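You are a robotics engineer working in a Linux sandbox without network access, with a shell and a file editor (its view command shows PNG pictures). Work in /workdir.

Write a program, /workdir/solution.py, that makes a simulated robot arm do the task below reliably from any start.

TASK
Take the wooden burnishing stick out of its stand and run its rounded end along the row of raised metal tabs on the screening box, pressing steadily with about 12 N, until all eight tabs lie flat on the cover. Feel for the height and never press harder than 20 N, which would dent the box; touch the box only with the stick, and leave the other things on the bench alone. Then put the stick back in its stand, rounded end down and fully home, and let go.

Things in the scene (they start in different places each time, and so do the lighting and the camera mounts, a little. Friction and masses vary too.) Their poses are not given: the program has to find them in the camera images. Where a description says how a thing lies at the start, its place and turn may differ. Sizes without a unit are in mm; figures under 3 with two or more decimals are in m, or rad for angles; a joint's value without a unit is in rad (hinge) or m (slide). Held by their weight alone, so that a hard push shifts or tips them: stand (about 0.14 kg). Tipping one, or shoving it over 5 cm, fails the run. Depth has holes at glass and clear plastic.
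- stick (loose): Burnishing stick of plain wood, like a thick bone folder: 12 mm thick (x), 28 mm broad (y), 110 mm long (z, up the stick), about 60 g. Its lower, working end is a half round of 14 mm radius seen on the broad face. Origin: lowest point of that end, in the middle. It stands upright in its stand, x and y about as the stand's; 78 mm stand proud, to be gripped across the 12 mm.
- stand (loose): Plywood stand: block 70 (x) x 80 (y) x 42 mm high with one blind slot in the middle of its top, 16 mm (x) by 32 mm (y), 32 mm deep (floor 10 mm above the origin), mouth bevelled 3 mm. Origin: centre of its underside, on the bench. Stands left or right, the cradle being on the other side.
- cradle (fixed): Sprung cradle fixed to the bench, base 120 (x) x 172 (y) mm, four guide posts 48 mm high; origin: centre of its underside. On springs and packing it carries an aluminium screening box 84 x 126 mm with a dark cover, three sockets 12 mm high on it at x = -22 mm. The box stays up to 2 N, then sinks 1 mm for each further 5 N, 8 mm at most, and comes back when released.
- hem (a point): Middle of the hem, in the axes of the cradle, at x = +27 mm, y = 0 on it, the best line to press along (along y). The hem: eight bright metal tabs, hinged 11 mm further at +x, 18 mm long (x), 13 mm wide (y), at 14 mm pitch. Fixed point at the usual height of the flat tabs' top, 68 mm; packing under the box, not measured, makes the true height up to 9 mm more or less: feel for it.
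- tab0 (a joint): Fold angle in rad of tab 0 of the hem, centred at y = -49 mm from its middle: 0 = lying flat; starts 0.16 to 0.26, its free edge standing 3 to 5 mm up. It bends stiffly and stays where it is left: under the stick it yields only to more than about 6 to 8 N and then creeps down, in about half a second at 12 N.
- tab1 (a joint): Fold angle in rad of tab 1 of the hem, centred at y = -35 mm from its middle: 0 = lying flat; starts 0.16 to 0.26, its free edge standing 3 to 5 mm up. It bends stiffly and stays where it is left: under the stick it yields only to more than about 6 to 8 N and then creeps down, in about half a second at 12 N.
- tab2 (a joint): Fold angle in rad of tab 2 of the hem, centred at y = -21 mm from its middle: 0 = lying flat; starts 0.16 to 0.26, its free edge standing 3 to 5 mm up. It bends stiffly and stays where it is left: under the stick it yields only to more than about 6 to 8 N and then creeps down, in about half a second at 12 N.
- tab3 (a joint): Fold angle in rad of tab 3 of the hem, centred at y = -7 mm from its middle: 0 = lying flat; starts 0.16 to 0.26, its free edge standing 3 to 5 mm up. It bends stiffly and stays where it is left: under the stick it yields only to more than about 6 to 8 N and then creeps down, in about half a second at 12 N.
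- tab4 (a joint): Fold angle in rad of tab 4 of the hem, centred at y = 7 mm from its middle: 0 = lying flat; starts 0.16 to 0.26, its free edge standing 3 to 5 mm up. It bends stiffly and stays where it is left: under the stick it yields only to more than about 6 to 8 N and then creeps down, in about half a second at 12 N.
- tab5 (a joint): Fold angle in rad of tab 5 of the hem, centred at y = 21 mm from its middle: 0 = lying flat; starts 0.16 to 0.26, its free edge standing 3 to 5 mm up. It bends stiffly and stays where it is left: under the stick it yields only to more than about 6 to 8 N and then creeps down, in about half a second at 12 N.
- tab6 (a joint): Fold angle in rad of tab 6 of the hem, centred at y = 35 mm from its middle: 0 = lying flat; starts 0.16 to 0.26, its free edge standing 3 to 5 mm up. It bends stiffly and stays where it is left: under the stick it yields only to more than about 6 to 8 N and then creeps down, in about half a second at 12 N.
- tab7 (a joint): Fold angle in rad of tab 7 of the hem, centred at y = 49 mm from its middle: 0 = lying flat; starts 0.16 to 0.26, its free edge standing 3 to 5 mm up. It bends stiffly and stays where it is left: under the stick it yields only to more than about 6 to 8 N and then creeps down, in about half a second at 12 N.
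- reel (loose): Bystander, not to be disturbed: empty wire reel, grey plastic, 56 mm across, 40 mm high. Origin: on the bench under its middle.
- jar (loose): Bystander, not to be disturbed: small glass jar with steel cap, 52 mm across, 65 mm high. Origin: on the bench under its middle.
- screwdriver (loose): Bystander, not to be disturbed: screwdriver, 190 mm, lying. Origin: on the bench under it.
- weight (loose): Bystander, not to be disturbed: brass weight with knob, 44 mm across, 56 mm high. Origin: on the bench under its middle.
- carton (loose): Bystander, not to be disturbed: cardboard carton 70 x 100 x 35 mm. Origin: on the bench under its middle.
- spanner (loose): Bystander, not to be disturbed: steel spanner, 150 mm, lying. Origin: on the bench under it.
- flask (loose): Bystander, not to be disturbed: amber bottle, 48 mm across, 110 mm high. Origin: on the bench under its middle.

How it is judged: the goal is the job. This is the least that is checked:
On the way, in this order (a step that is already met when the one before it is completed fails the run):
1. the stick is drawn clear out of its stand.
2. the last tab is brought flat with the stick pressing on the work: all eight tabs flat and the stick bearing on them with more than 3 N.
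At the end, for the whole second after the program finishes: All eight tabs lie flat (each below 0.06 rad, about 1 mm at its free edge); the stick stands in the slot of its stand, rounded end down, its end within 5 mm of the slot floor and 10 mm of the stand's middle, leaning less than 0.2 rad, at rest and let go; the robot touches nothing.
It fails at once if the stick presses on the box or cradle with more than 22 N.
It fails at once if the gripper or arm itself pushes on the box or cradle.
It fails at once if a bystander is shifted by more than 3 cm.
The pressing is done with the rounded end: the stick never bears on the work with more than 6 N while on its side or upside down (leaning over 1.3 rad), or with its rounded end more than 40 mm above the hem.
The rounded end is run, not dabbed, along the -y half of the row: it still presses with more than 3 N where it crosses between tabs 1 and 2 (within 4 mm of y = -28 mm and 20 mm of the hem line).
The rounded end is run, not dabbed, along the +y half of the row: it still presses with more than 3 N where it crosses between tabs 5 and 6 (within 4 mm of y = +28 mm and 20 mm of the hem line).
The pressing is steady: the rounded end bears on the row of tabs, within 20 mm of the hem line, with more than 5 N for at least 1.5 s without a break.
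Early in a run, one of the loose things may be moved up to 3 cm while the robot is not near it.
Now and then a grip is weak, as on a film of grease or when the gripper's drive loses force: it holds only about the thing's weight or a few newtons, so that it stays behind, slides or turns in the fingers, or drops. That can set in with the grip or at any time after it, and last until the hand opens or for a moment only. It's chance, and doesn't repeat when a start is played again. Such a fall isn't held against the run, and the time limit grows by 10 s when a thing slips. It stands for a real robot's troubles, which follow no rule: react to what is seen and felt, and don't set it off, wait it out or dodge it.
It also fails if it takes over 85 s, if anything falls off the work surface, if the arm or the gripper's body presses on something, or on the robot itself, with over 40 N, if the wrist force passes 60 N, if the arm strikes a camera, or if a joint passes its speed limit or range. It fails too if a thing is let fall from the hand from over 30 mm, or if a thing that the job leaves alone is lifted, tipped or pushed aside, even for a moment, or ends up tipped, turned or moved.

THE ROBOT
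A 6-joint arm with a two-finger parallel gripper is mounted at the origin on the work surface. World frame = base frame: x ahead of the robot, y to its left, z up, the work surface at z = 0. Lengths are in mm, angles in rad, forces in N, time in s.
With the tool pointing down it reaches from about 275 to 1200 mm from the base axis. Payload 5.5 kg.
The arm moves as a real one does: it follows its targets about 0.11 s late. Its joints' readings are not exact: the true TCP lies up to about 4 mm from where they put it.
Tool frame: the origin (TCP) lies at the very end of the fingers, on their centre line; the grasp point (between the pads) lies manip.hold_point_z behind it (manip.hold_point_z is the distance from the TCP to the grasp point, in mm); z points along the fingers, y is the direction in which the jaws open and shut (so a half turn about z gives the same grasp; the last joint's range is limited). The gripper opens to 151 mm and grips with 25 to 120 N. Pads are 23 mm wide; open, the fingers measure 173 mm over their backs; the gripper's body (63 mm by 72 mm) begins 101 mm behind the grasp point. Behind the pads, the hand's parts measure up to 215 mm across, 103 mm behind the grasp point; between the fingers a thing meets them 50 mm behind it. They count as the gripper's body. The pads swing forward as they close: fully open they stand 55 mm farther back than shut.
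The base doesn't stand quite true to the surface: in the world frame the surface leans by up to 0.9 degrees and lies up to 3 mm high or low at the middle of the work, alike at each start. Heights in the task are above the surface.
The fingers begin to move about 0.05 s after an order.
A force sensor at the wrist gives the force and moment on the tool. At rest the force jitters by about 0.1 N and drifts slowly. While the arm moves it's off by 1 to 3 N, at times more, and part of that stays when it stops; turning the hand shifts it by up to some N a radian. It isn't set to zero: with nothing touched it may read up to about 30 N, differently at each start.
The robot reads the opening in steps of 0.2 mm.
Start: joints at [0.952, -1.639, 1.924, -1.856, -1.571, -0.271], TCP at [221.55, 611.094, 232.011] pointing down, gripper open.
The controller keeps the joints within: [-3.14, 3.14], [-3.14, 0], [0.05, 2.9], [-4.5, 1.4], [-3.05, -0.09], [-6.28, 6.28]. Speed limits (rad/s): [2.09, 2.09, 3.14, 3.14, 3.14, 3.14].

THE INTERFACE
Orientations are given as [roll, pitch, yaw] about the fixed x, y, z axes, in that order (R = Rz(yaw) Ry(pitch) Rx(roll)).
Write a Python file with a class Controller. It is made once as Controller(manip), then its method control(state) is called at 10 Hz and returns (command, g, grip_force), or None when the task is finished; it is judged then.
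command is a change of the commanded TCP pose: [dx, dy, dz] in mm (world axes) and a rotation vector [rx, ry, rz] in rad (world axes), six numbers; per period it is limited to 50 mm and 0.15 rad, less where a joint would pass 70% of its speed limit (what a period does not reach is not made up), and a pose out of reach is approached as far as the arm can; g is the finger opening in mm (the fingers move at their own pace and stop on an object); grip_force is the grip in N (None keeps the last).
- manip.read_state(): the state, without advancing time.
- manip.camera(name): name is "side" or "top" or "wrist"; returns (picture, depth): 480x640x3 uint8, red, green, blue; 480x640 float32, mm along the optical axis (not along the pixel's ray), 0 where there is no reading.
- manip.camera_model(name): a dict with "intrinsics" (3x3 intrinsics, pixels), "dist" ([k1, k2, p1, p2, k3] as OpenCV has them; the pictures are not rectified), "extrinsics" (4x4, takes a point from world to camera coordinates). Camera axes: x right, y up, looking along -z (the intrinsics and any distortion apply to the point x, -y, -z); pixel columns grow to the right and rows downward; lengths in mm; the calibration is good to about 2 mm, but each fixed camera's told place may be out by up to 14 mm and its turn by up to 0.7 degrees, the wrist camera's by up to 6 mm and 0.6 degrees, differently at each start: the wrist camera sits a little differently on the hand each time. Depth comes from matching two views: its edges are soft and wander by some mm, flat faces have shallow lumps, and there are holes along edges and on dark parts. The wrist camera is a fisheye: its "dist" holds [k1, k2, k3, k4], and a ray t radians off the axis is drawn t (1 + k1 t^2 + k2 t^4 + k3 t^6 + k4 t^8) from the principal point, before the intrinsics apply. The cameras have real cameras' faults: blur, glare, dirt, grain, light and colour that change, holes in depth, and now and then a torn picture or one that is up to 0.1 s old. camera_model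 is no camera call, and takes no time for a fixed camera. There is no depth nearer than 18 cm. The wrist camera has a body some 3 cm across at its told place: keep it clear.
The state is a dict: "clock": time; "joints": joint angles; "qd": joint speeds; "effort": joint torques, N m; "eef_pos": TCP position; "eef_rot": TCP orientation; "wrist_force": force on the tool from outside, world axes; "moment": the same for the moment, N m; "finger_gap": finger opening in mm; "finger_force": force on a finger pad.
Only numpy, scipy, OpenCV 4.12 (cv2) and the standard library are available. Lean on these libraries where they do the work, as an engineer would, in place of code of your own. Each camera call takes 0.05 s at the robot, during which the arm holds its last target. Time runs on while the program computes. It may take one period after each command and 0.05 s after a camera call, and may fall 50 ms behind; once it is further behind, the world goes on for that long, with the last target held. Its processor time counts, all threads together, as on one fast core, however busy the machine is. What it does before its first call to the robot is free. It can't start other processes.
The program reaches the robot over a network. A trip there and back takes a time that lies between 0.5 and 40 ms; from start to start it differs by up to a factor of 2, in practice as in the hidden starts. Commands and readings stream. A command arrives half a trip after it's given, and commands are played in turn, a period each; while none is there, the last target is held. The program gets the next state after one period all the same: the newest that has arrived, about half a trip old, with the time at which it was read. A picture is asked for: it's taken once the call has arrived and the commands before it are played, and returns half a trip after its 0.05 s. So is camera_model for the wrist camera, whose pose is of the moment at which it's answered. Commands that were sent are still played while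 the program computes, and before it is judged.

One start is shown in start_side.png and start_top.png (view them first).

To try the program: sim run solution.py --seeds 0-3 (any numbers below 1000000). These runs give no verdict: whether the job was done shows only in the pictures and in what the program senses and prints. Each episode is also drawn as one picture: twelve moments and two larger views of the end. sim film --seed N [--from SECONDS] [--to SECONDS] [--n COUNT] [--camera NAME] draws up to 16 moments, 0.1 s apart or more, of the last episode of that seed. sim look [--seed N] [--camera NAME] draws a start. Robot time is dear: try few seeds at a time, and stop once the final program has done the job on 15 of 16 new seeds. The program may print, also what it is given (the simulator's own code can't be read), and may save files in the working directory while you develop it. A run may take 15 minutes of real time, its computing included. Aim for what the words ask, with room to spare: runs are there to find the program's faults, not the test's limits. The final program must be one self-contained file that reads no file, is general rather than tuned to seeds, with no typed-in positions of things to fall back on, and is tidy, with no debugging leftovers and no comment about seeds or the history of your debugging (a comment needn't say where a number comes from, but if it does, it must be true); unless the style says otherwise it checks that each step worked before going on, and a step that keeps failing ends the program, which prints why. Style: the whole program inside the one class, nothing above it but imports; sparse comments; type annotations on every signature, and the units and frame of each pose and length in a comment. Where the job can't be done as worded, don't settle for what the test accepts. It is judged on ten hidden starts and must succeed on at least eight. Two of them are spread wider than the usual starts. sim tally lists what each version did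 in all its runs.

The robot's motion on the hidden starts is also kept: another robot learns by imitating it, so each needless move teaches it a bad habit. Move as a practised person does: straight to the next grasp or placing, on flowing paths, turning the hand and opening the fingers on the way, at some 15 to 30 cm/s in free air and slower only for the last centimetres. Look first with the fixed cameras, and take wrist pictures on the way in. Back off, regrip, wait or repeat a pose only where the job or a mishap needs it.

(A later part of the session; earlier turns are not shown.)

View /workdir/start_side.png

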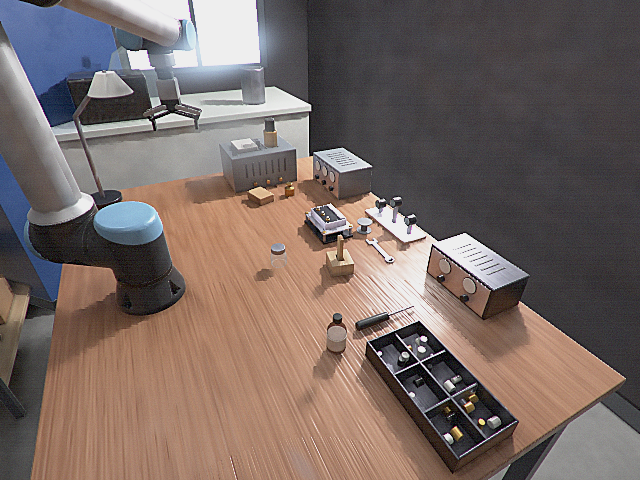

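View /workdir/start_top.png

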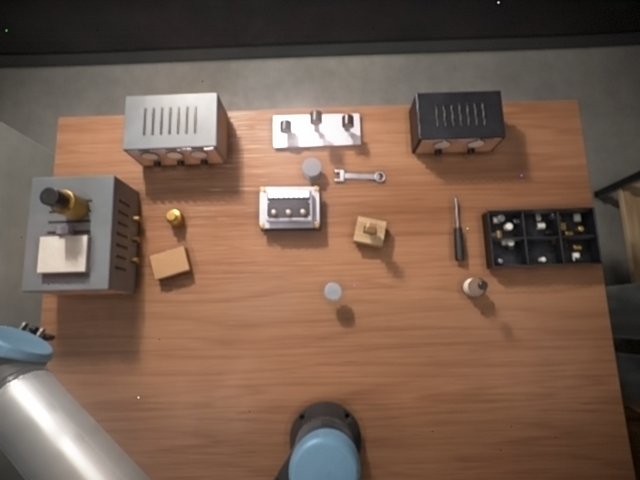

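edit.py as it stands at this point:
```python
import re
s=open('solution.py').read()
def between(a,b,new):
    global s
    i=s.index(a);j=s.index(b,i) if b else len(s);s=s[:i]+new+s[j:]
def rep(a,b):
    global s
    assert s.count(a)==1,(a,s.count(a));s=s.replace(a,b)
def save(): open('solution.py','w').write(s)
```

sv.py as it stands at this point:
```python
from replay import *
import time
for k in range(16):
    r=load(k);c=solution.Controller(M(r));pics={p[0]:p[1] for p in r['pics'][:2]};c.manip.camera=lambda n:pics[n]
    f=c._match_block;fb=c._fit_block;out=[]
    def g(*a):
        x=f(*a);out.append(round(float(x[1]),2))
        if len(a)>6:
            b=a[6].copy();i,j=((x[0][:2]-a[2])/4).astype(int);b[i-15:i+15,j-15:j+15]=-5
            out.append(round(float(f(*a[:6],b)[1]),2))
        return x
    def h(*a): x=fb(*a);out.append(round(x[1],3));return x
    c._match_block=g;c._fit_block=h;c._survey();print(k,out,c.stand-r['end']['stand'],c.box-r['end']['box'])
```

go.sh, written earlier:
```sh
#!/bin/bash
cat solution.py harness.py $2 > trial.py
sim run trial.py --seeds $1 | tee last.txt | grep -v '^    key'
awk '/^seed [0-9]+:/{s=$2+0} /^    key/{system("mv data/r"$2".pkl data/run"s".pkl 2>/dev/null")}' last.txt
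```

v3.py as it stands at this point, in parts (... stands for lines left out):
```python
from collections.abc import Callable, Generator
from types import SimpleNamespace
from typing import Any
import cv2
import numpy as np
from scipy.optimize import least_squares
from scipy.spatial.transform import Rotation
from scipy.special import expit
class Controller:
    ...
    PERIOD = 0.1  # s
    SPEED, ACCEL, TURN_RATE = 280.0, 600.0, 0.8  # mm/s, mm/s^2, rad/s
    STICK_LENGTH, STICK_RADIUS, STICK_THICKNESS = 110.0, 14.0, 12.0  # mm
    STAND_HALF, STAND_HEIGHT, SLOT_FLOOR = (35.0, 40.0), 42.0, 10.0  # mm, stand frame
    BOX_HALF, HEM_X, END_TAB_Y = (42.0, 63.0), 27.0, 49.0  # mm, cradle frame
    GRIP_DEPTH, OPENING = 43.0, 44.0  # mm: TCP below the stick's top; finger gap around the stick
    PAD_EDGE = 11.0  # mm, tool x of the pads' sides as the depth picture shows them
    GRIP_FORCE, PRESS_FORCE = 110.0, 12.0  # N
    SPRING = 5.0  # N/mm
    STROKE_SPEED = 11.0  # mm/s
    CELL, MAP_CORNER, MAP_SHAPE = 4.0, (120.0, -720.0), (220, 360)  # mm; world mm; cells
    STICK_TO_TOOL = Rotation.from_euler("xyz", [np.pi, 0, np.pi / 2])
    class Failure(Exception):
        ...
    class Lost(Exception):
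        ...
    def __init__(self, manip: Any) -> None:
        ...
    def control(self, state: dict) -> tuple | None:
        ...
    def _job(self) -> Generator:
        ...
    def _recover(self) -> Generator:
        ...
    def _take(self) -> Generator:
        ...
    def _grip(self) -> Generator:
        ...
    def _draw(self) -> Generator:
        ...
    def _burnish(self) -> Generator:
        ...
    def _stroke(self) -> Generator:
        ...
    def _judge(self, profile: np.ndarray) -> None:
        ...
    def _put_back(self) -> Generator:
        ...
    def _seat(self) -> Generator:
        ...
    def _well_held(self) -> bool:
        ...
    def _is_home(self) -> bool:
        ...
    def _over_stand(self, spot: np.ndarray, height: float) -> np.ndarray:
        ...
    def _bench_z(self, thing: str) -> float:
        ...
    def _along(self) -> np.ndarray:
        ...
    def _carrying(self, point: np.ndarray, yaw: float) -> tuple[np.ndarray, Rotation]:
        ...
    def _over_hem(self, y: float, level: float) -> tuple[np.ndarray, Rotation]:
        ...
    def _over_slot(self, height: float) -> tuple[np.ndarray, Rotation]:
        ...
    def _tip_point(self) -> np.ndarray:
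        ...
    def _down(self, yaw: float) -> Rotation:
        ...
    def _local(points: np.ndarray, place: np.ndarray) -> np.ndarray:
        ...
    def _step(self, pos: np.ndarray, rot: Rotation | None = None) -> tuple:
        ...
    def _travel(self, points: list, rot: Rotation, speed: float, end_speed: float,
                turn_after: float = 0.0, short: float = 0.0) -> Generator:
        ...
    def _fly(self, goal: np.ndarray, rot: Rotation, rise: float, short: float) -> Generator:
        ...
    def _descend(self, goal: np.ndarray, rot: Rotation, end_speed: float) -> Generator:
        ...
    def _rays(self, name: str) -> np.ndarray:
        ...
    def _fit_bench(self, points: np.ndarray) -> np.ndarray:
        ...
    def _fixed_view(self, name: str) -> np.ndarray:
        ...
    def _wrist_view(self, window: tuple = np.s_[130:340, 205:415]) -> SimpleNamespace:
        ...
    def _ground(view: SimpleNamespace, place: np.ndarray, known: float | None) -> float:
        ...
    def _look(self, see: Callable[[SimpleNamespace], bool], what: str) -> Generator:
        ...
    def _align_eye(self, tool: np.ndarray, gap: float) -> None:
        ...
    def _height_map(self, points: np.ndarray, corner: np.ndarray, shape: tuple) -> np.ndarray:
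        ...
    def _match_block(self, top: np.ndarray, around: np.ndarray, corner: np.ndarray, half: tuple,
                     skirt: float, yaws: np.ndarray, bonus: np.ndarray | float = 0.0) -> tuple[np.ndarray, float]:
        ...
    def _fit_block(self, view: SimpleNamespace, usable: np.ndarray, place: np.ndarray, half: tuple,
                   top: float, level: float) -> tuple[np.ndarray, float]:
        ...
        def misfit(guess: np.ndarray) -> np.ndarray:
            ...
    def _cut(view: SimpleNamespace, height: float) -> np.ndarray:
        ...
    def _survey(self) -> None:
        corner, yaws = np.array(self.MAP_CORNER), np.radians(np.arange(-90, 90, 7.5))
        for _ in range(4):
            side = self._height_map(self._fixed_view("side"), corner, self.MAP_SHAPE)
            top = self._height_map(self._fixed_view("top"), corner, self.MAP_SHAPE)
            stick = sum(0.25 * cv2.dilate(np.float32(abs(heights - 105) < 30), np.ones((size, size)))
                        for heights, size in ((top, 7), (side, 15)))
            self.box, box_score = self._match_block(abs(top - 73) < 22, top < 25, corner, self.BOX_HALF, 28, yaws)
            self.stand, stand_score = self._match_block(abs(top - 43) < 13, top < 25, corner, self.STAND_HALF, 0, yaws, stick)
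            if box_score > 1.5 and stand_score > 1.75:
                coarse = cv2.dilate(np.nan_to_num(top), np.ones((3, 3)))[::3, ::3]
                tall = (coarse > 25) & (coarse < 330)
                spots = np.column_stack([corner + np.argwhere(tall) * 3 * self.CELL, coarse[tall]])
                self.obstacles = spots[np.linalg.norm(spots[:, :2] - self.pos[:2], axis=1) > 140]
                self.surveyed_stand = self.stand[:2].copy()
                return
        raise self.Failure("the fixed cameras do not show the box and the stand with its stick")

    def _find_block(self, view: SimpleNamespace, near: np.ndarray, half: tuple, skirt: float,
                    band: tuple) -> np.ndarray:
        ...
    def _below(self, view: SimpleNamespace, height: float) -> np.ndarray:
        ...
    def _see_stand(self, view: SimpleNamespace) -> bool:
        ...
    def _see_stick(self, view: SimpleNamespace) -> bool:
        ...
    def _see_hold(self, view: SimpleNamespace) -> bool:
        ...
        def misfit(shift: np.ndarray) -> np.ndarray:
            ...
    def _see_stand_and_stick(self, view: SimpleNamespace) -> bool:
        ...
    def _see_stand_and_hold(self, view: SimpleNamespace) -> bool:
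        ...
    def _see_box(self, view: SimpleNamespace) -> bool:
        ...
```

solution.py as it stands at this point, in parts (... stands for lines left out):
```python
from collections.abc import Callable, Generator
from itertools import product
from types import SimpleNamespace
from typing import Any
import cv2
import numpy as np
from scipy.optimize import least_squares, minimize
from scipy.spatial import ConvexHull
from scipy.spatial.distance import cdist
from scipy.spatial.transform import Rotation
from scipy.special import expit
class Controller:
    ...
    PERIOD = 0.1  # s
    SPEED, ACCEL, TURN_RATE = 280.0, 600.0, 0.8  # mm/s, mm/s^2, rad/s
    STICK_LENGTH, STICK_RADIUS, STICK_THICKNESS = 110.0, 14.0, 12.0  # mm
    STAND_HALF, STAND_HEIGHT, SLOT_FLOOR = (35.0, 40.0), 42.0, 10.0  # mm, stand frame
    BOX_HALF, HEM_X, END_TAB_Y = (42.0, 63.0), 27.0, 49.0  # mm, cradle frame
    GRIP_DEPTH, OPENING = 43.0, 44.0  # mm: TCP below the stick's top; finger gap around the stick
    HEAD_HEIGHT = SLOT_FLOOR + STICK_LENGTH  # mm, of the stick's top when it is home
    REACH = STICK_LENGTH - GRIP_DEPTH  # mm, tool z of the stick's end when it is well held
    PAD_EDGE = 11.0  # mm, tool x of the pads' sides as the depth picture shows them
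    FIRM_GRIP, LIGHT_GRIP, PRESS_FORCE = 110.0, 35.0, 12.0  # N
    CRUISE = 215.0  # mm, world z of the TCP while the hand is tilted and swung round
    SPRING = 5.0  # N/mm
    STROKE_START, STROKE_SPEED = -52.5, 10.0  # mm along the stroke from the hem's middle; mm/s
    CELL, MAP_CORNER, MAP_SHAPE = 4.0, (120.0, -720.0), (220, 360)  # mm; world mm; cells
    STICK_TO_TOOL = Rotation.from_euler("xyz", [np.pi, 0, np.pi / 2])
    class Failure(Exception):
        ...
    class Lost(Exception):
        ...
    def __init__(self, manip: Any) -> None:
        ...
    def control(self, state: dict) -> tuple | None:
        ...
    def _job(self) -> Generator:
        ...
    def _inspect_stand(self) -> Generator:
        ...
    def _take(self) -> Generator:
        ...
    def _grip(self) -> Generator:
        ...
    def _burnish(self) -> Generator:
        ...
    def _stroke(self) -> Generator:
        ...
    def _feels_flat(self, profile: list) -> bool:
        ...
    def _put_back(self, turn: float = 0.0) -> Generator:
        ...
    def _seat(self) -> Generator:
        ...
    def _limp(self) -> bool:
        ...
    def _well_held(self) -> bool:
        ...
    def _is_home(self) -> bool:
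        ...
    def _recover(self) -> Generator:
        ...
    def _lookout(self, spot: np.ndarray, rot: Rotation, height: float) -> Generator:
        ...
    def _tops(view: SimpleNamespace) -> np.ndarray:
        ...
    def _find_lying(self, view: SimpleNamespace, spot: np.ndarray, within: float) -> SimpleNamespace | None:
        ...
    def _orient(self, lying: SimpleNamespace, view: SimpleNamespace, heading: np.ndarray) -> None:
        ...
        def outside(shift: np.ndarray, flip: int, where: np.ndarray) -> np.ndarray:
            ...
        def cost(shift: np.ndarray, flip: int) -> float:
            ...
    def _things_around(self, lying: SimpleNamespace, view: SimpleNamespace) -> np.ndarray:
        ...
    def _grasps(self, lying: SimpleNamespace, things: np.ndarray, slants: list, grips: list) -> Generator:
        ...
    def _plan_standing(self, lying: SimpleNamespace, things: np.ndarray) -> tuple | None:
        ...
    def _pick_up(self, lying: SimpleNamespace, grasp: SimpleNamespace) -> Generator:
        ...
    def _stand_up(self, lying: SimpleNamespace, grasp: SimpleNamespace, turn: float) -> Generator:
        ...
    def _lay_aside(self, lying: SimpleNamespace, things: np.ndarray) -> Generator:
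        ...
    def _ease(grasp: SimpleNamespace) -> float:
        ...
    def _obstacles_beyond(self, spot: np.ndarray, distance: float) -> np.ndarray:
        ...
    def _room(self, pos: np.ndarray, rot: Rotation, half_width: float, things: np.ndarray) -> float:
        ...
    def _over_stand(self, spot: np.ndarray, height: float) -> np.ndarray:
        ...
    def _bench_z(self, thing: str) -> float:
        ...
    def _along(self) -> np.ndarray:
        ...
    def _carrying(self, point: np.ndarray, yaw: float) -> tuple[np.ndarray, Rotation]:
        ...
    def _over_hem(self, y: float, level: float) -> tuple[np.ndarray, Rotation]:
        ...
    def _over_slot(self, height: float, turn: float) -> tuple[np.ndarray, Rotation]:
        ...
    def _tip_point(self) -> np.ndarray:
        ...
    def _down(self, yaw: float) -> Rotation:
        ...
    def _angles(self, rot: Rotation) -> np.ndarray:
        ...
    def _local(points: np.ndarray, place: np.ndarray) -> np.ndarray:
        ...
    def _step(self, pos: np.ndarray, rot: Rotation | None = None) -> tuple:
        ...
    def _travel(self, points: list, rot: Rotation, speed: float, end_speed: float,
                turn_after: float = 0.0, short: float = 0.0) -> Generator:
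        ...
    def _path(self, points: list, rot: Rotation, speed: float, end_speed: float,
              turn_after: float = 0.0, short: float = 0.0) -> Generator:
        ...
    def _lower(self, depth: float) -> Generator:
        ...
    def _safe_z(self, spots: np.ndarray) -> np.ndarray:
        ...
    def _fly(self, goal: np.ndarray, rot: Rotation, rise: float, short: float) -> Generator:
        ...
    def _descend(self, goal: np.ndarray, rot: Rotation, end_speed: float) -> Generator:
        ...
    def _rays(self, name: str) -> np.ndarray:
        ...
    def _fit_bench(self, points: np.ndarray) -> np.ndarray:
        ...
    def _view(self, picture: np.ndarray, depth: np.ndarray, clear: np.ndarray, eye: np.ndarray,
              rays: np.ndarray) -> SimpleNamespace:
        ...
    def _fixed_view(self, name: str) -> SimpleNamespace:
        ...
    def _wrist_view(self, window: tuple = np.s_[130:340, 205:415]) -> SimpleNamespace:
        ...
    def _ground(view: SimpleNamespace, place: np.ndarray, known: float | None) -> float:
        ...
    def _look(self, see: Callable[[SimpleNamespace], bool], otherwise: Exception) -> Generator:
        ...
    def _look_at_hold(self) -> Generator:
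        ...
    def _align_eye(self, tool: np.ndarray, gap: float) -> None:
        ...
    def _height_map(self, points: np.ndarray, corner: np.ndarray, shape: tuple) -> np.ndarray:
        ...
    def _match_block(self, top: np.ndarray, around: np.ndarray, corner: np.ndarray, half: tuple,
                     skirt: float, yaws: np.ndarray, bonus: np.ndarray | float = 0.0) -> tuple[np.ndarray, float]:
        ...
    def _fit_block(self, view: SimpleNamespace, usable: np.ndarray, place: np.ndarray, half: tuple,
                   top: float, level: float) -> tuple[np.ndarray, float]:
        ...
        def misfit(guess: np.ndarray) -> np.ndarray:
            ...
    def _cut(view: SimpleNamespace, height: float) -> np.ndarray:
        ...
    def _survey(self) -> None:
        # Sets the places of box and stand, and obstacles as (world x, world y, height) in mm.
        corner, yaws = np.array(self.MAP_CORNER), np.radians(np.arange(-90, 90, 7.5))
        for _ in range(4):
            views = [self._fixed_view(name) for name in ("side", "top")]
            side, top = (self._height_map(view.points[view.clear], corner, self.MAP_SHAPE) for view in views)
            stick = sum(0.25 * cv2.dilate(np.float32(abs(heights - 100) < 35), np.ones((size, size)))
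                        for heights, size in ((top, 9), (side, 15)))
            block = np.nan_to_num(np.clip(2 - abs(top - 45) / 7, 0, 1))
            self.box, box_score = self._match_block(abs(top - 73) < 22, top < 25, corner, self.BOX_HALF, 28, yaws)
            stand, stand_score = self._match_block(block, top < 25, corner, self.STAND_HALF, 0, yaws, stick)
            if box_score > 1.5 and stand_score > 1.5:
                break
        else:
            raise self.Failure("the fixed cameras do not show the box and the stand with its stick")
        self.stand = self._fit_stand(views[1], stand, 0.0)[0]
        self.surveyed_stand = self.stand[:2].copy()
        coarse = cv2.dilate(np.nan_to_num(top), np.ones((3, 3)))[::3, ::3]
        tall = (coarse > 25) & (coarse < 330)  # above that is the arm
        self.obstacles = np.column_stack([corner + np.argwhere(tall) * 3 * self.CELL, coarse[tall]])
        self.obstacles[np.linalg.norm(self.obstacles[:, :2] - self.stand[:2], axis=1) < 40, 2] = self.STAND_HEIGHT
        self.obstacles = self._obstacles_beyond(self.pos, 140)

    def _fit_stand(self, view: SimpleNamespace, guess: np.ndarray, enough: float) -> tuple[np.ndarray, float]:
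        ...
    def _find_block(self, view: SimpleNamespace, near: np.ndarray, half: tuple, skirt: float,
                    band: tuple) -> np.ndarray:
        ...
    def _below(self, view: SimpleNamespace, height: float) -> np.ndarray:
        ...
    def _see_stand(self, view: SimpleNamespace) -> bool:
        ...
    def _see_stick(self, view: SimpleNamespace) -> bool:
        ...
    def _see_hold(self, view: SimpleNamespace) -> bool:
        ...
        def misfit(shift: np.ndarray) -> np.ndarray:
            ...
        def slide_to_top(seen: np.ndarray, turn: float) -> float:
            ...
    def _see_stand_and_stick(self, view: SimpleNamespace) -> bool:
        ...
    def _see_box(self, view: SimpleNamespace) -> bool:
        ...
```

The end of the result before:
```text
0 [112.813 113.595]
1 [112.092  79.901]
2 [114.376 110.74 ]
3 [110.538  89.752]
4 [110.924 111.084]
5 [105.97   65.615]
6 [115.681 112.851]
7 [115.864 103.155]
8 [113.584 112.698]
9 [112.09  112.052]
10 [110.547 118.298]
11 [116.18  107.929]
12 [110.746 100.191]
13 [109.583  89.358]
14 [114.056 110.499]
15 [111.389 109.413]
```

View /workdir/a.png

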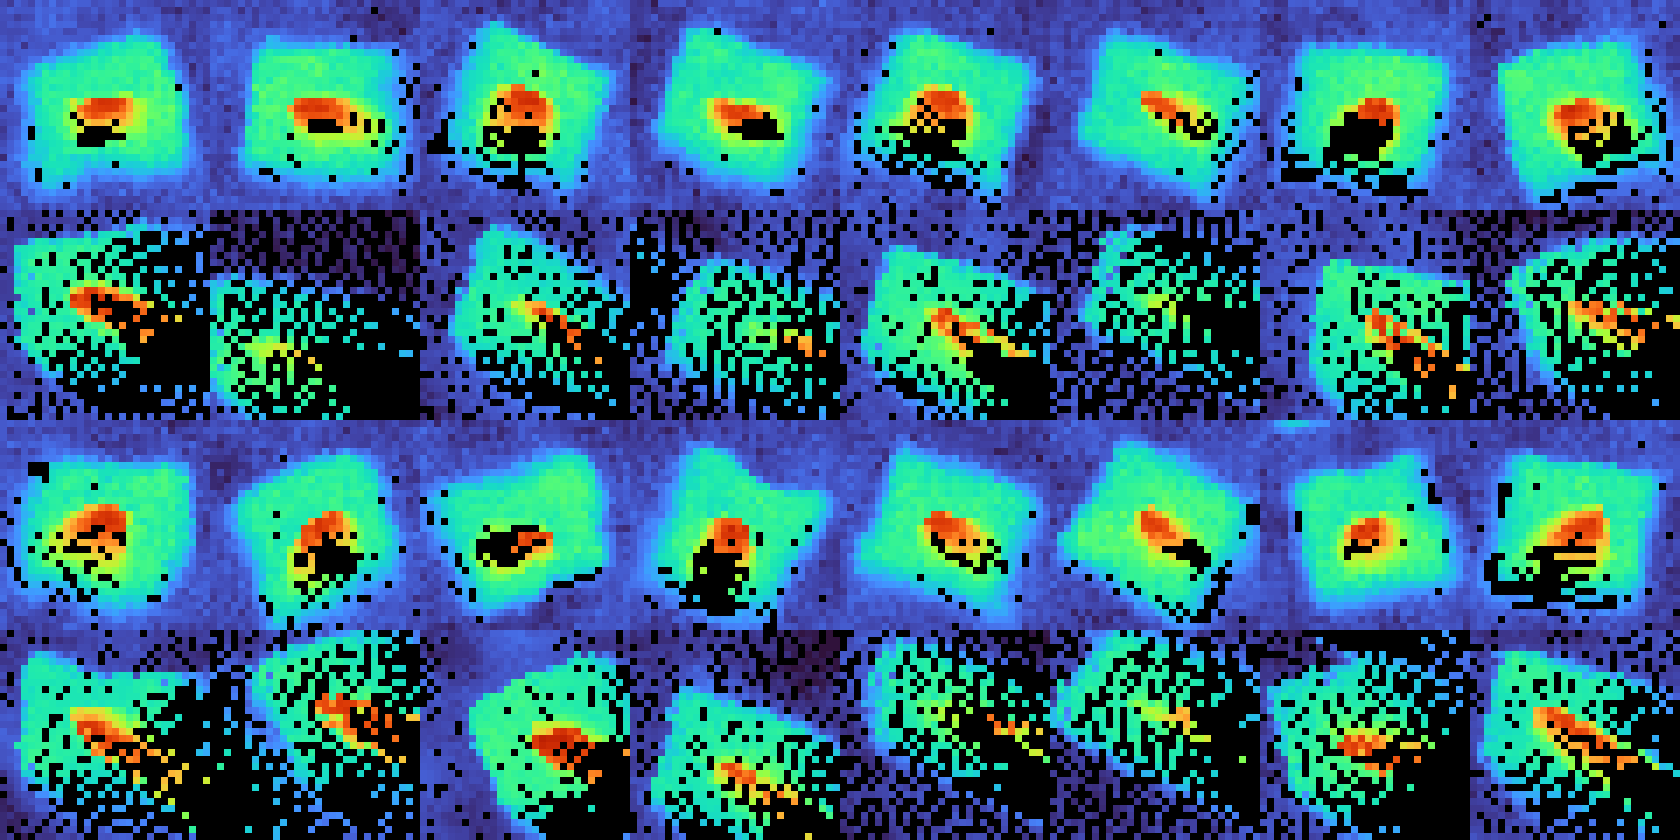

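```bash
cd /workdir; cat > e11.py <<'E'
from edit import *
between("            stick = sum(0.25","            self.box, box_score",'''            stick = sum(weight * cv2.dilate(np.float32((heights > low) & (heights < 135)), np.ones((size, size)))
                        for heights, low, size, weight in ((top, 88, 7, 0.4), (side, 60, 15, 0.15)))
            block = np.where(top < 53, top > 31, 0.5)  # what the stick hides counts half
''')
rep("stand_score > 1.5","stand_score > 1.75")
save()
E
python3 e11.py; python3 sv.py
cat >> harness.py <<'E'
    def _feels_flat(s,p):
        r=super()._feels_flat(p)
        if p:
            a,f=np.array(p).T;sp=[y for y in np.linspace(-52,46,8) if a[0]-2<y<a[-1]];print('felt',np.array([np.percentile(f[abs(a-y)<4.5],30) for y in sp]))
        return r
    def _look(s,see,o):
        def w(v):
            r=see(v)
            if not r: print('retry',see.__name__,s.state['clock'])
            return r
        return (yield from super()._look(w,o))
    def _is_home(s):
        print('head',s._local(s.head,s.stand),s.head[2]);return super()._is_home()
E
cat > sab_move.py <<'E'
    def _survey(s):
        super()._survey()
        k=int(abs(s.rec['models']['top']['extrinsics'][0][3])*1000)
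        d={24432:(0,30),28383:(35,10),14116:(-20,-38)}[k]
        s.stand[:2]+=d;s.surveyed_stand+=d;s.stand[2]+=.2
E
./go.sh 1-3 sab_move.py | grep -v drawn; ./go.sh 4 sab_drop.py | grep -v drawn
```

```text
0 [1.86, 2.17, 1.81, 0.051, 0.051, 0.185] [ 7.665  4.791 -0.026] [ 9.971  6.147 -0.056]
1 [1.93, 2.18, 1.83, 0.024, 0.025, 0.074] [-9.264 23.889  0.039] [-1.998 19.798 -0.047]
2 [1.93, 2.06, 1.84, 0.039, 0.04, 0.147] [13.288  7.883  0.037] [16.056  7.365  0.07 ]
3 [1.96, 2.24, 1.83, 0.023, 0.023, 0.125] [ 0.558 -6.86  -0.035] [ 6.027 -8.918 -0.064]
4 [1.96, 2.09, 1.82, 0.031, 0.032, 0.182] [-6.852  6.726 -0.019] [-3.729 11.162 -0.019]
5 [1.92, 2.22, 1.8, 0.025, 0.026, 0.153] [1.566 4.526 0.046] [ 4.766 -5.347 -0.024]
6 [1.9, 2.08, 1.81, 0.029, 0.029, 0.146] [ 0.751  0.28  -0.013] [0.556 4.654 0.031]
7 [1.94, 2.1, 1.81, 0.028, 0.027, 0.111] [-5.67   2.031 -0.007] [ 4.755 -0.995 -0.03 ]
8 [1.94, 2.03, 1.86, 0.064, 0.066, 0.139] [ 4.965 -5.832  0.021] [ 4.023 -3.575 -0.043]
9 [1.93, 2.12, 1.86, 0.037, 0.036, 0.131] [11.346  6.764  0.008] [17.667  7.989  0.079]
10 [1.94, 2.18, 1.82, 0.037, 0.037, 0.151] [ 1.12   3.793 -0.   ] [ 3.882  6.193 -0.002]
11 [1.92, 2.09, 1.83, 0.05, 0.049, 0.116] [-13.852   5.356  -0.06 ] [-13.265   1.987   0.007]
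12 [1.94, 2.21, 1.81, 0.018, 0.019, 0.118] [ 0.938 12.469  0.035] [ 0.743 10.049 -0.05 ]
13 [1.98, 2.09, 1.85, 0.048, 0.048, 0.088] [11.578 10.898 -0.037] [14.857  7.745  0.03 ]
14 [1.96, 2.22, 1.79, 0.036, 0.036, 0.105] [-1.284 17.647  0.021] [ 3.812 16.973  0.032]
15 [1.98, 2.04, 1.81, 0.015, 0.016, 0.157] [ 5.706 11.741  0.008] [ 4.033 12.092 -0.085]
seed 1: ran (28.77 s, 0.6 s of it while the program computed)
  peaks (forces smoothed over 0.04 s; joint_speed as a share of its limit): {'wrist_N': 12.95, 'joint_speed': 0.3}
  printed:
    felt [-3.071 -3.099 -3.208 -3.3   -3.366 -3.422 -3.563 -3.664]
    head [ 0.538 -5.115] 119.30099327001267
    Done: the tabs feel flat and the stick is home.
seed 2: ran (28.76 s, 0.6 s of it while the program computed)
  peaks (forces smoothed over 0.04 s; joint_speed as a share of its limit): {'wrist_N': 14.04, 'joint_speed': 0.28}
  printed:
    felt [-0.57  -0.695 -0.815 -0.929 -1.111 -1.26  -1.451 -1.568]
    head [ 0.49  -3.846] 118.66722010332253
    Done: the tabs feel flat and the stick is home.
seed 3: ran (28.44 s, 0.57 s of it while the program computed)
  peaks (forces smoothed over 0.04 s; joint_speed as a share of its limit): {'wrist_N': 13.29, 'joint_speed': 0.32}
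  printed:
    felt [-0.875 -1.024 -1.105 -1.166 -1.28  -1.441 -1.526 -1.674]
    head [-0.395 -3.275] 119.28638655949428
    Done: the tabs feel flat and the stick is home.
3 run
seed 4: ran (57.63 s, 0.62 s of it while the program computed)
  peaks (forces smoothed over 0.04 s; joint_speed as a share of its limit): {'wrist_N': 14.81, 'joint_speed': 0.35}
  printed:
    SAB drop _burnish/_fly 5 6.6583 [ 649.512 -199.029  153.157]
    Lost the stick; looking for it.
    felt [-0.016 -0.159 -0.256 -0.429 -0.533 -0.677 -0.863 -0.984]
    head [-0.234 10.686] 118.82024005275485
    Done: the tabs feel flat and the stick is home.
1 run
```

```bash
cd /workdir; sed -i 's/top > 31, 0.5)  # what the stick hides counts half/top > 31, 0.25)  # the stick and what it hides count a little/' solution.py; python3 sv.py | cut -c1-24 | tr '\n' ' '; echo
cat > sab_check.py <<'E'
    def _measure(s,name):
        p=s._over_hem(-75,24);yield from s._travel([[*s.pos[:2],p[0][2]+10],p[0]],p[1],100,0)
        for _ in range(3): yield s._step(s.pos)
        H=[]
        for _ in range(8):
            yield s._step(s.pos);v=s._wrist_view();q=s._local(v.points,s.box)
            g=lambda x,y,w:v.points[v.clear&(abs(q-(x,y))<(w,4)).all(2)][:,2].mean()
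            H.append([[g(x,y,2.5)-g(3,y,7) for y in np.linspace(-49,49,8)] for x in(25,34)])
        print(name,np.mean(H,0));cv2.imwrite(f'data/{name}.png',cv2.resize(v.picture[20:150,20:150,::-1],None,fx=5,fy=5,interpolation=2))
    def _stroke(s):
        yield from s._measure('before');yield from s._descend(*s._over_hem(s.reached,11),8)
        r=yield from super()._stroke();v=s._wrist_view();cv2.imwrite('data/on.png',cv2.resize(v.picture[60:190,20:150,::-1],None,fx=5,fy=5,interpolation=2))
        yield from s._measure('after');return r
E
./go.sh 15 sab_check.py; python3 -c "
import cv2,numpy as np;cv2.imwrite('a.png',np.hstack([cv2.imread(f'data/{n}.png') for n in('before','on','after')]))"
```

View /workdir/a.png

```text
0 [1.86, 2.12, 1.7, 0.05 1 [1.93, 2.07, 1.7, 0.04 2 [1.93, 1.99, 1.72, 0.0 3 [1.95, 2.18, 1.69, 0.0 4 [1.96, 2.01, 1.71, 0.0 5 [1.92, 2.17, 1.69, 0.0 6 [1.9, 2.01, 1.7, 0.029 7 [1.94, 2.03, 1.7, 0.02 8 [1.94, 1.96, 1.73, 0.0 9 [1.93, 2.05, 1.74, 0.0 10 [1.94, 2.13, 1.71, 0. 11 [1.92, 2.03, 1.72, 0. 12 [1.94, 2.16, 1.7, 0.0 13 [1.98, 2.04, 1.73, 0. 14 [1.96, 2.17, 1.67, 0. 15 [1.98, 1.96, 1.69, 0. 
seed 15: ran (34.4 s, 0.72 s of it while the program computed)
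  peaks (forces smoothed over 0.04 s; joint_speed as a share of its limit): {'wrist_N': 15.08, 'joint_speed': 0.29}
  printed:
    before [[4.137 5.554 4.727 4.81  5.19  5.738 4.652 5.852]
     [3.111 3.305 2.734 3.603 2.836 3.306 3.207 3.502]]
    felt [ 1.027  0.892  0.76   0.607  0.443  0.271  0.095 -0.132]
    after [[1.956 2.29  2.428 2.58  2.471 2.394 2.169 2.724]
     [2.333 2.034 1.992 2.635 1.939 2.218 2.257 2.4  ]]
    head [-0.04  -4.975] 119.5436496015133
    Done: the tabs feel flat and the stick is home.
seed 15 drawn, picture: /workdir/pics/film_57_15.png
1 run
```

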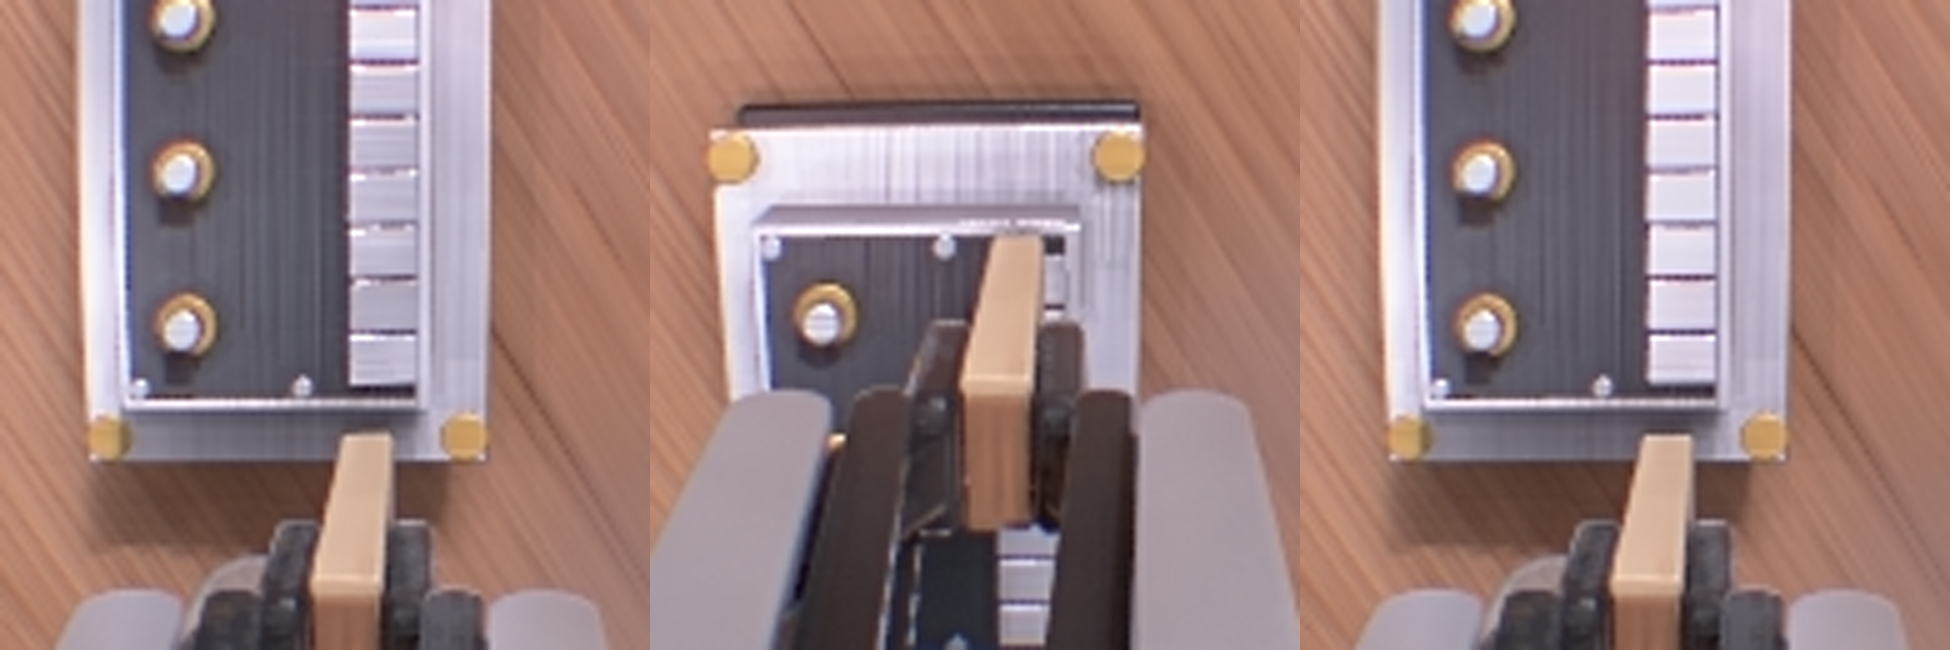

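```bash
cd /workdir; awk 'length>120{print "long: "FNR}' solution.py; grep -n 'print(' solution.py; python3 - <<'E'
import ast,re
src=open('solution.py').read();t=ast.parse(src)
print({type(n).__name__ for n in t.body})
for n in ast.walk(t):
    if isinstance(n,ast.FunctionDef):
        if n.returns is None or any(a.annotation is None and a.arg!='self' for a in n.args.args): print('untyped',n.name)
        if len(re.findall(r'\b'+n.name+r'\b',src))<2: print('unused',n.name)
E
sim run solution.py --seeds 1000-1007
```

```text
76:            print(f"Stopped: {reason}")
91:                    print("Done: the tabs feel flat and the stick is home.")
97:                print("Lost the stick; looking for it.")
134:        print("The grip is weak; taking a new one.")
159:                print("The stick has shifted in the fingers; taking a new grip at the stand.")
163:                print("The stick slides under load; gripping again.")
230:            print("A tab still stands proud; going over it again.")
250:            print("The stick caught on the stand; aiming again.")
{'Import', 'ClassDef', 'ImportFrom'}
unused __init__
seed 1000: ran (28.7 s, 0.54 s of it while the program computed)
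  peaks (forces smoothed over 0.04 s; joint_speed as a share of its limit): {'wrist_N': 13.55, 'joint_speed': 0.27}
  printed:
    Done: the tabs feel flat and the stick is home.
seed 1001: ran (27.24 s, 0.55 s of it while the program computed)
  peaks (forces smoothed over 0.04 s; joint_speed as a share of its limit): {'wrist_N': 14.3, 'joint_speed': 0.34}
  printed:
    Done: the tabs feel flat and the stick is home.
seed 1002: ran (27.4 s, 0.53 s of it while the program computed)
  peaks (forces smoothed over 0.04 s; joint_speed as a share of its limit): {'wrist_N': 13.55, 'joint_speed': 0.3}
  printed:
    Done: the tabs feel flat and the stick is home.
seed 1003: ran (28.52 s, 0.57 s of it while the program computed)
  peaks (forces smoothed over 0.04 s; joint_speed as a share of its limit): {'wrist_N': 14.28, 'joint_speed': 0.26}
  printed:
    Done: the tabs feel flat and the stick is home.
seed 1004: ran (28.46 s, 0.5 s of it while the program computed)
  peaks (forces smoothed over 0.04 s; joint_speed as a share of its limit): {'wrist_N': 14.53, 'joint_speed': 0.33}
  printed:
    Done: the tabs feel flat and the stick is home.
seed 1005: ran (27.54 s, 0.53 s of it while the program computed)
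  peaks (forces smoothed over 0.04 s; joint_speed as a share of its limit): {'wrist_N': 14.3, 'joint_speed': 0.3}
  printed:
    Done: the tabs feel flat and the stick is home.
seed 1006: ran (27.9 s, 0.56 s of it while the program computed)
  peaks (forces smoothed over 0.04 s; joint_speed as a share of its limit): {'wrist_N': 13.65, 'joint_speed': 0.25}
  printed:
    Done: the tabs feel flat and the stick is home.
seed 1007: ran (27.27 s, 0.5 s of it while the program computed)
  peaks (forces smoothed over 0.04 s; joint_speed as a share of its limit): {'wrist_N': 14.48, 'joint_speed': 0.23}
  printed:
    Done: the tabs feel flat and the stick is home.
seed 1000 drawn, picture: /workdir/pics/film_65_1000.png
seed 1001 drawn, picture: /workdir/pics/film_65_1001.png
seed 1002 drawn, picture: /workdir/pics/film_65_1002.png
seed 1003 drawn, picture: /workdir/pics/film_65_1003.png
seed 1004 drawn, picture: /workdir/pics/film_65_1004.png
seed 1005 drawn, picture: /workdir/pics/film_65_1005.png
seed 1006 drawn, picture: /workdir/pics/film_65_1006.png
seed 1007 drawn, picture: /workdir/pics/film_65_1007.png
8 run
```

```bash
cd /workdir; sim run solution.py --seeds 1008-1015 | grep -v -e drawn -e printed; sim tally | tail -12; python3 -c "
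import cv2,numpy as np,glob
I=[cv2.resize(cv2.imread(glob.glob(f'pics/film_*_{s}.png')[0])[740:1010,700:1120],(480,309)) for s in range(1000,1016) if glob.glob(f'pics/film_*_{s}.png')]
cv2.imwrite('a.png',np.vstack([np.hstack(I[i:i+4]) for i in range(0,len(I)//4*4,4)]))"
```

View /workdir/a.png

View /workdir/pics/film_65_1003.png

```text
seed 1008: ran (27.72 s, 0.54 s of it while the program computed)
  peaks (forces smoothed over 0.04 s; joint_speed as a share of its limit): {'wrist_N': 13.39, 'joint_speed': 0.49}
    Done: the tabs feel flat and the stick is home.
seed 1009: ran (30.02 s, 0.57 s of it while the program computed)
  peaks (forces smoothed over 0.04 s; joint_speed as a share of its limit): {'wrist_N': 14.25, 'joint_speed': 0.3}
    Done: the tabs feel flat and the stick is home.
seed 1010: ran (26.91 s, 0.58 s of it while the program computed)
  peaks (forces smoothed over 0.04 s; joint_speed as a share of its limit): {'wrist_N': 13.91, 'joint_speed': 0.48}
    Done: the tabs feel flat and the stick is home.
seed 1011: ran (32.42 s, 0.54 s of it while the program computed)
  peaks (forces smoothed over 0.04 s; joint_speed as a share of its limit): {'wrist_N': 13.33, 'joint_speed': 0.33}
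    The stick slides under load; gripping again.
    Done: the tabs feel flat and the stick is home.
seed 1012: ran (28.65 s, 0.47 s of it while the program computed)
  peaks (forces smoothed over 0.04 s; joint_speed as a share of its limit): {'wrist_N': 13.85, 'joint_speed': 0.37}
    Done: the tabs feel flat and the stick is home.
seed 1013: ran (28.64 s, 0.48 s of it while the program computed)
  peaks (forces smoothed over 0.04 s; joint_speed as a share of its limit): {'wrist_N': 13.61, 'joint_speed': 0.31}
    Done: the tabs feel flat and the stick is home.
seed 1014: ran (28.97 s, 0.5 s of it while the program computed)
  peaks (forces smoothed over 0.04 s; joint_speed as a share of its limit): {'wrist_N': 13.76, 'joint_speed': 0.25}
    Done: the tabs feel flat and the stick is home.
seed 1015: ran (31.87 s, 0.47 s of it while the program computed)
  peaks (forces smoothed over 0.04 s; joint_speed as a share of its limit): {'wrist_N': 13.25, 'joint_speed': 0.28}
    The grip is weak; taking a new one.
    Done: the tabs feel flat and the stick is home.
8 run
version 2, explore.py: 4 runs, on seeds 0-3; peak wrist force 3 N, highest fall 0 mm, largest shift of a thing to be left alone 0 mm
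version 3, trial.py: 2 runs, on seeds 0-1; peak wrist force 19 N, highest fall 0 mm, largest shift of a thing to be left alone 0 mm
version 4, trial.py: 4 runs, on seeds 0-3; peak wrist force 16 N, highest fall 0 mm, largest shift of a thing to be left alone 0 mm
version 5, trial.py: 12 runs, on seeds 4-15; peak wrist force 15 N, highest fall 0 mm, largest shift of a thing to be left alone 0 mm
version 6, trial.py: 6 runs, on seeds 0-5; peak wrist force 14 N, highest fall 132 mm, largest shift of a thing to be left alone 0 mm
version 7, trial.py: 6 runs, on seeds 0-5; peak wrist force 61 N, highest fall 134 mm, largest shift of a thing to be left alone 0 mm
version 8, trial.py: 6 runs, on seeds 0-5; peak wrist force 63 N, highest fall 132 mm, largest shift of a thing to be left alone 0 mm
version 9, trial.py: 4 runs, on seeds 0-3; peak wrist force 15 N, highest fall 0 mm, largest shift of a thing to be left alone 0 mm
version 10, trial.py: 3 runs, on seeds 1-3; peak wrist force 14 N, highest fall 0 mm, largest shift of a thing to be left alone 0 mm
version 11, trial.py: 1 runs, on seeds 4; peak wrist force 15 N, highest fall 45 mm, largest shift of a thing to be left alone 0 mm
version 12, trial.py: 1 runs, on seeds 15; peak wrist force 15 N, highest fall 0 mm, largest shift of a thing to be left alone 0 mm
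version 13, solution.py as it stands: 16 runs, on seeds 1000-1015; peak wrist force 14 N, highest fall 0 mm, largest shift of a thing to be left alone 0 mm
```

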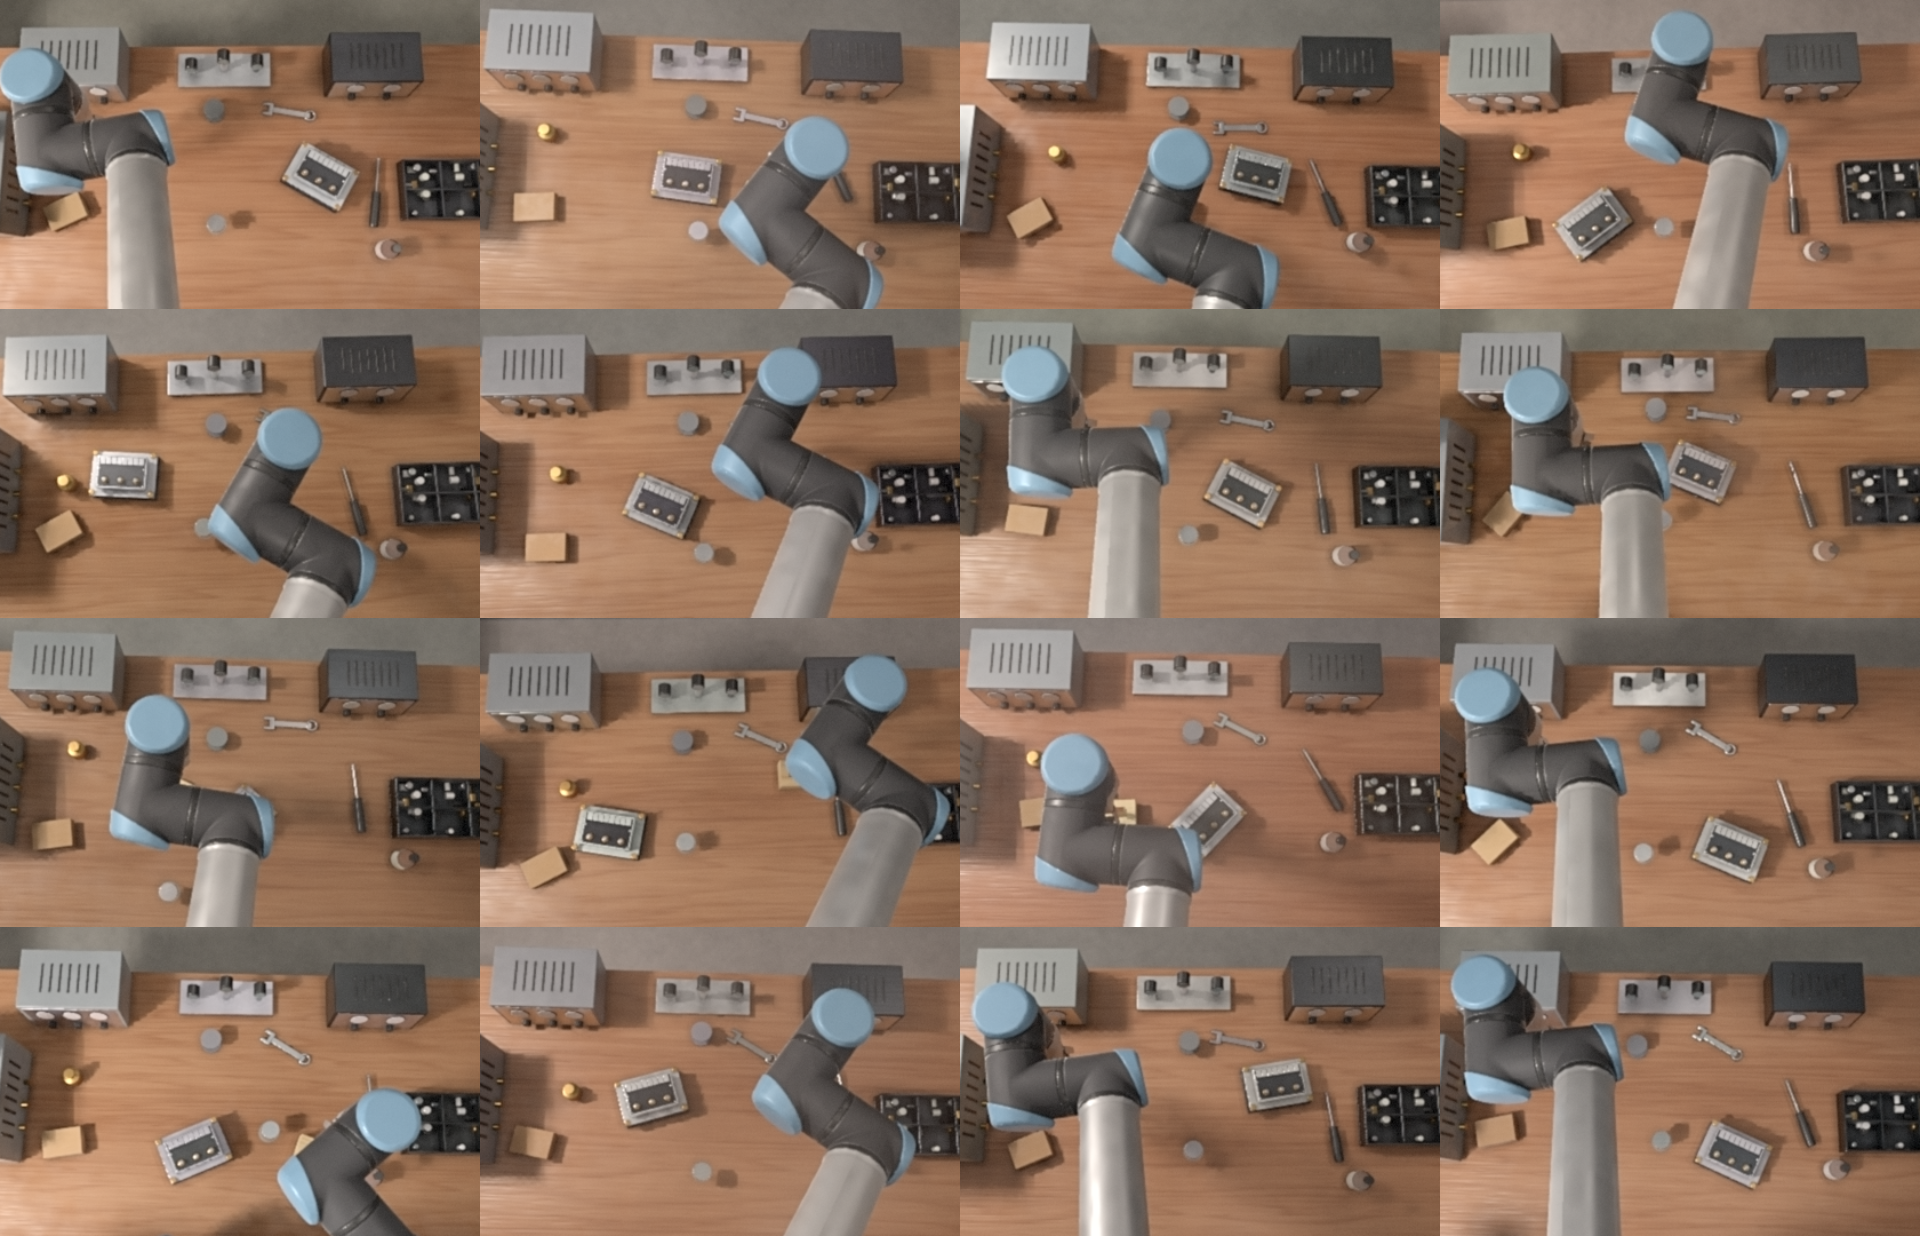

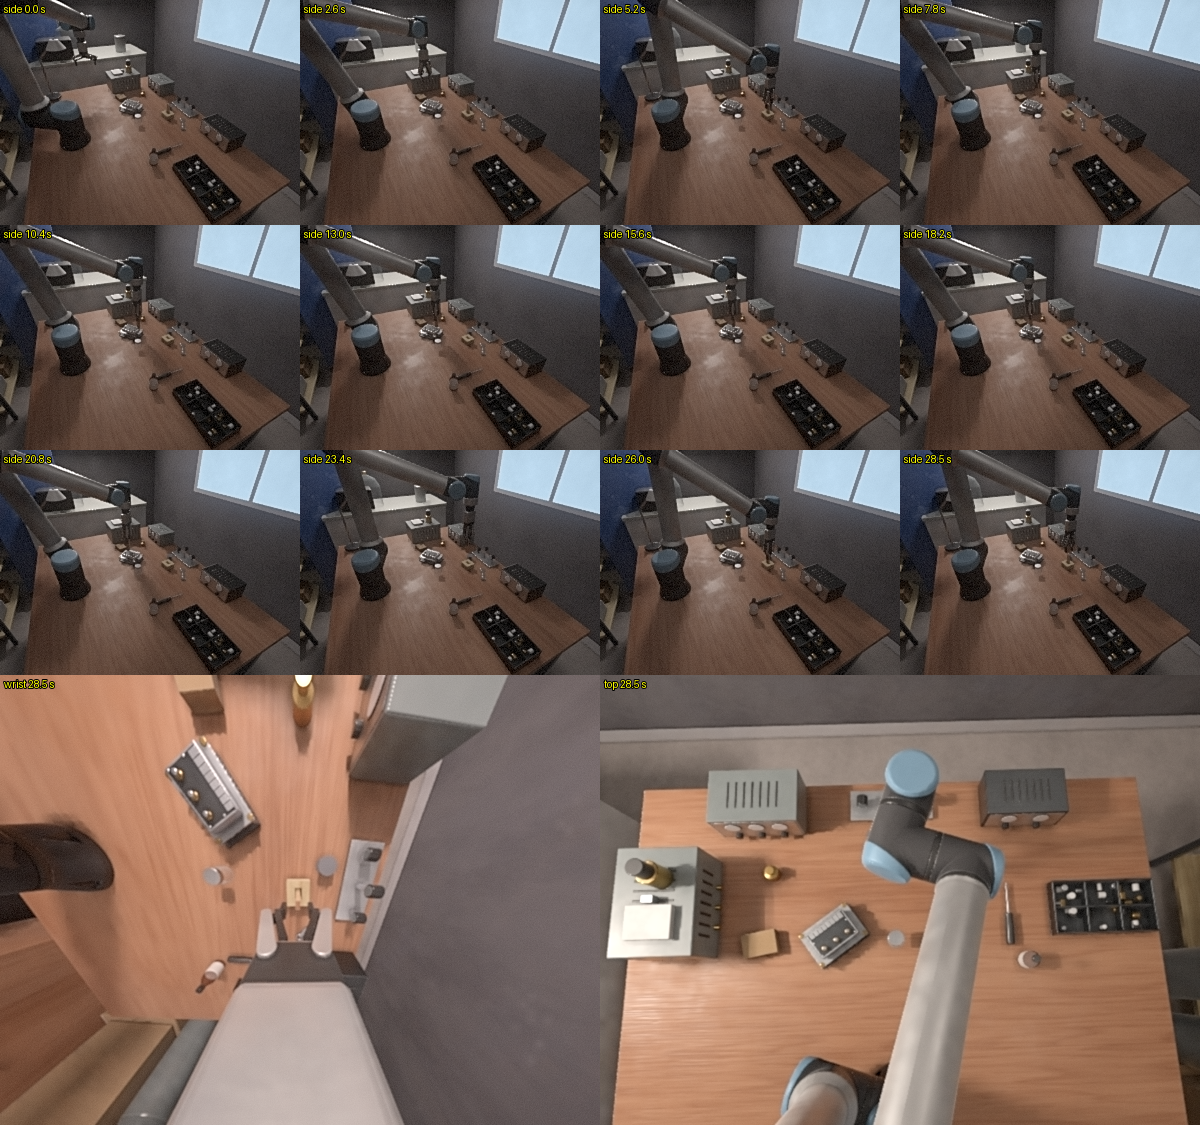

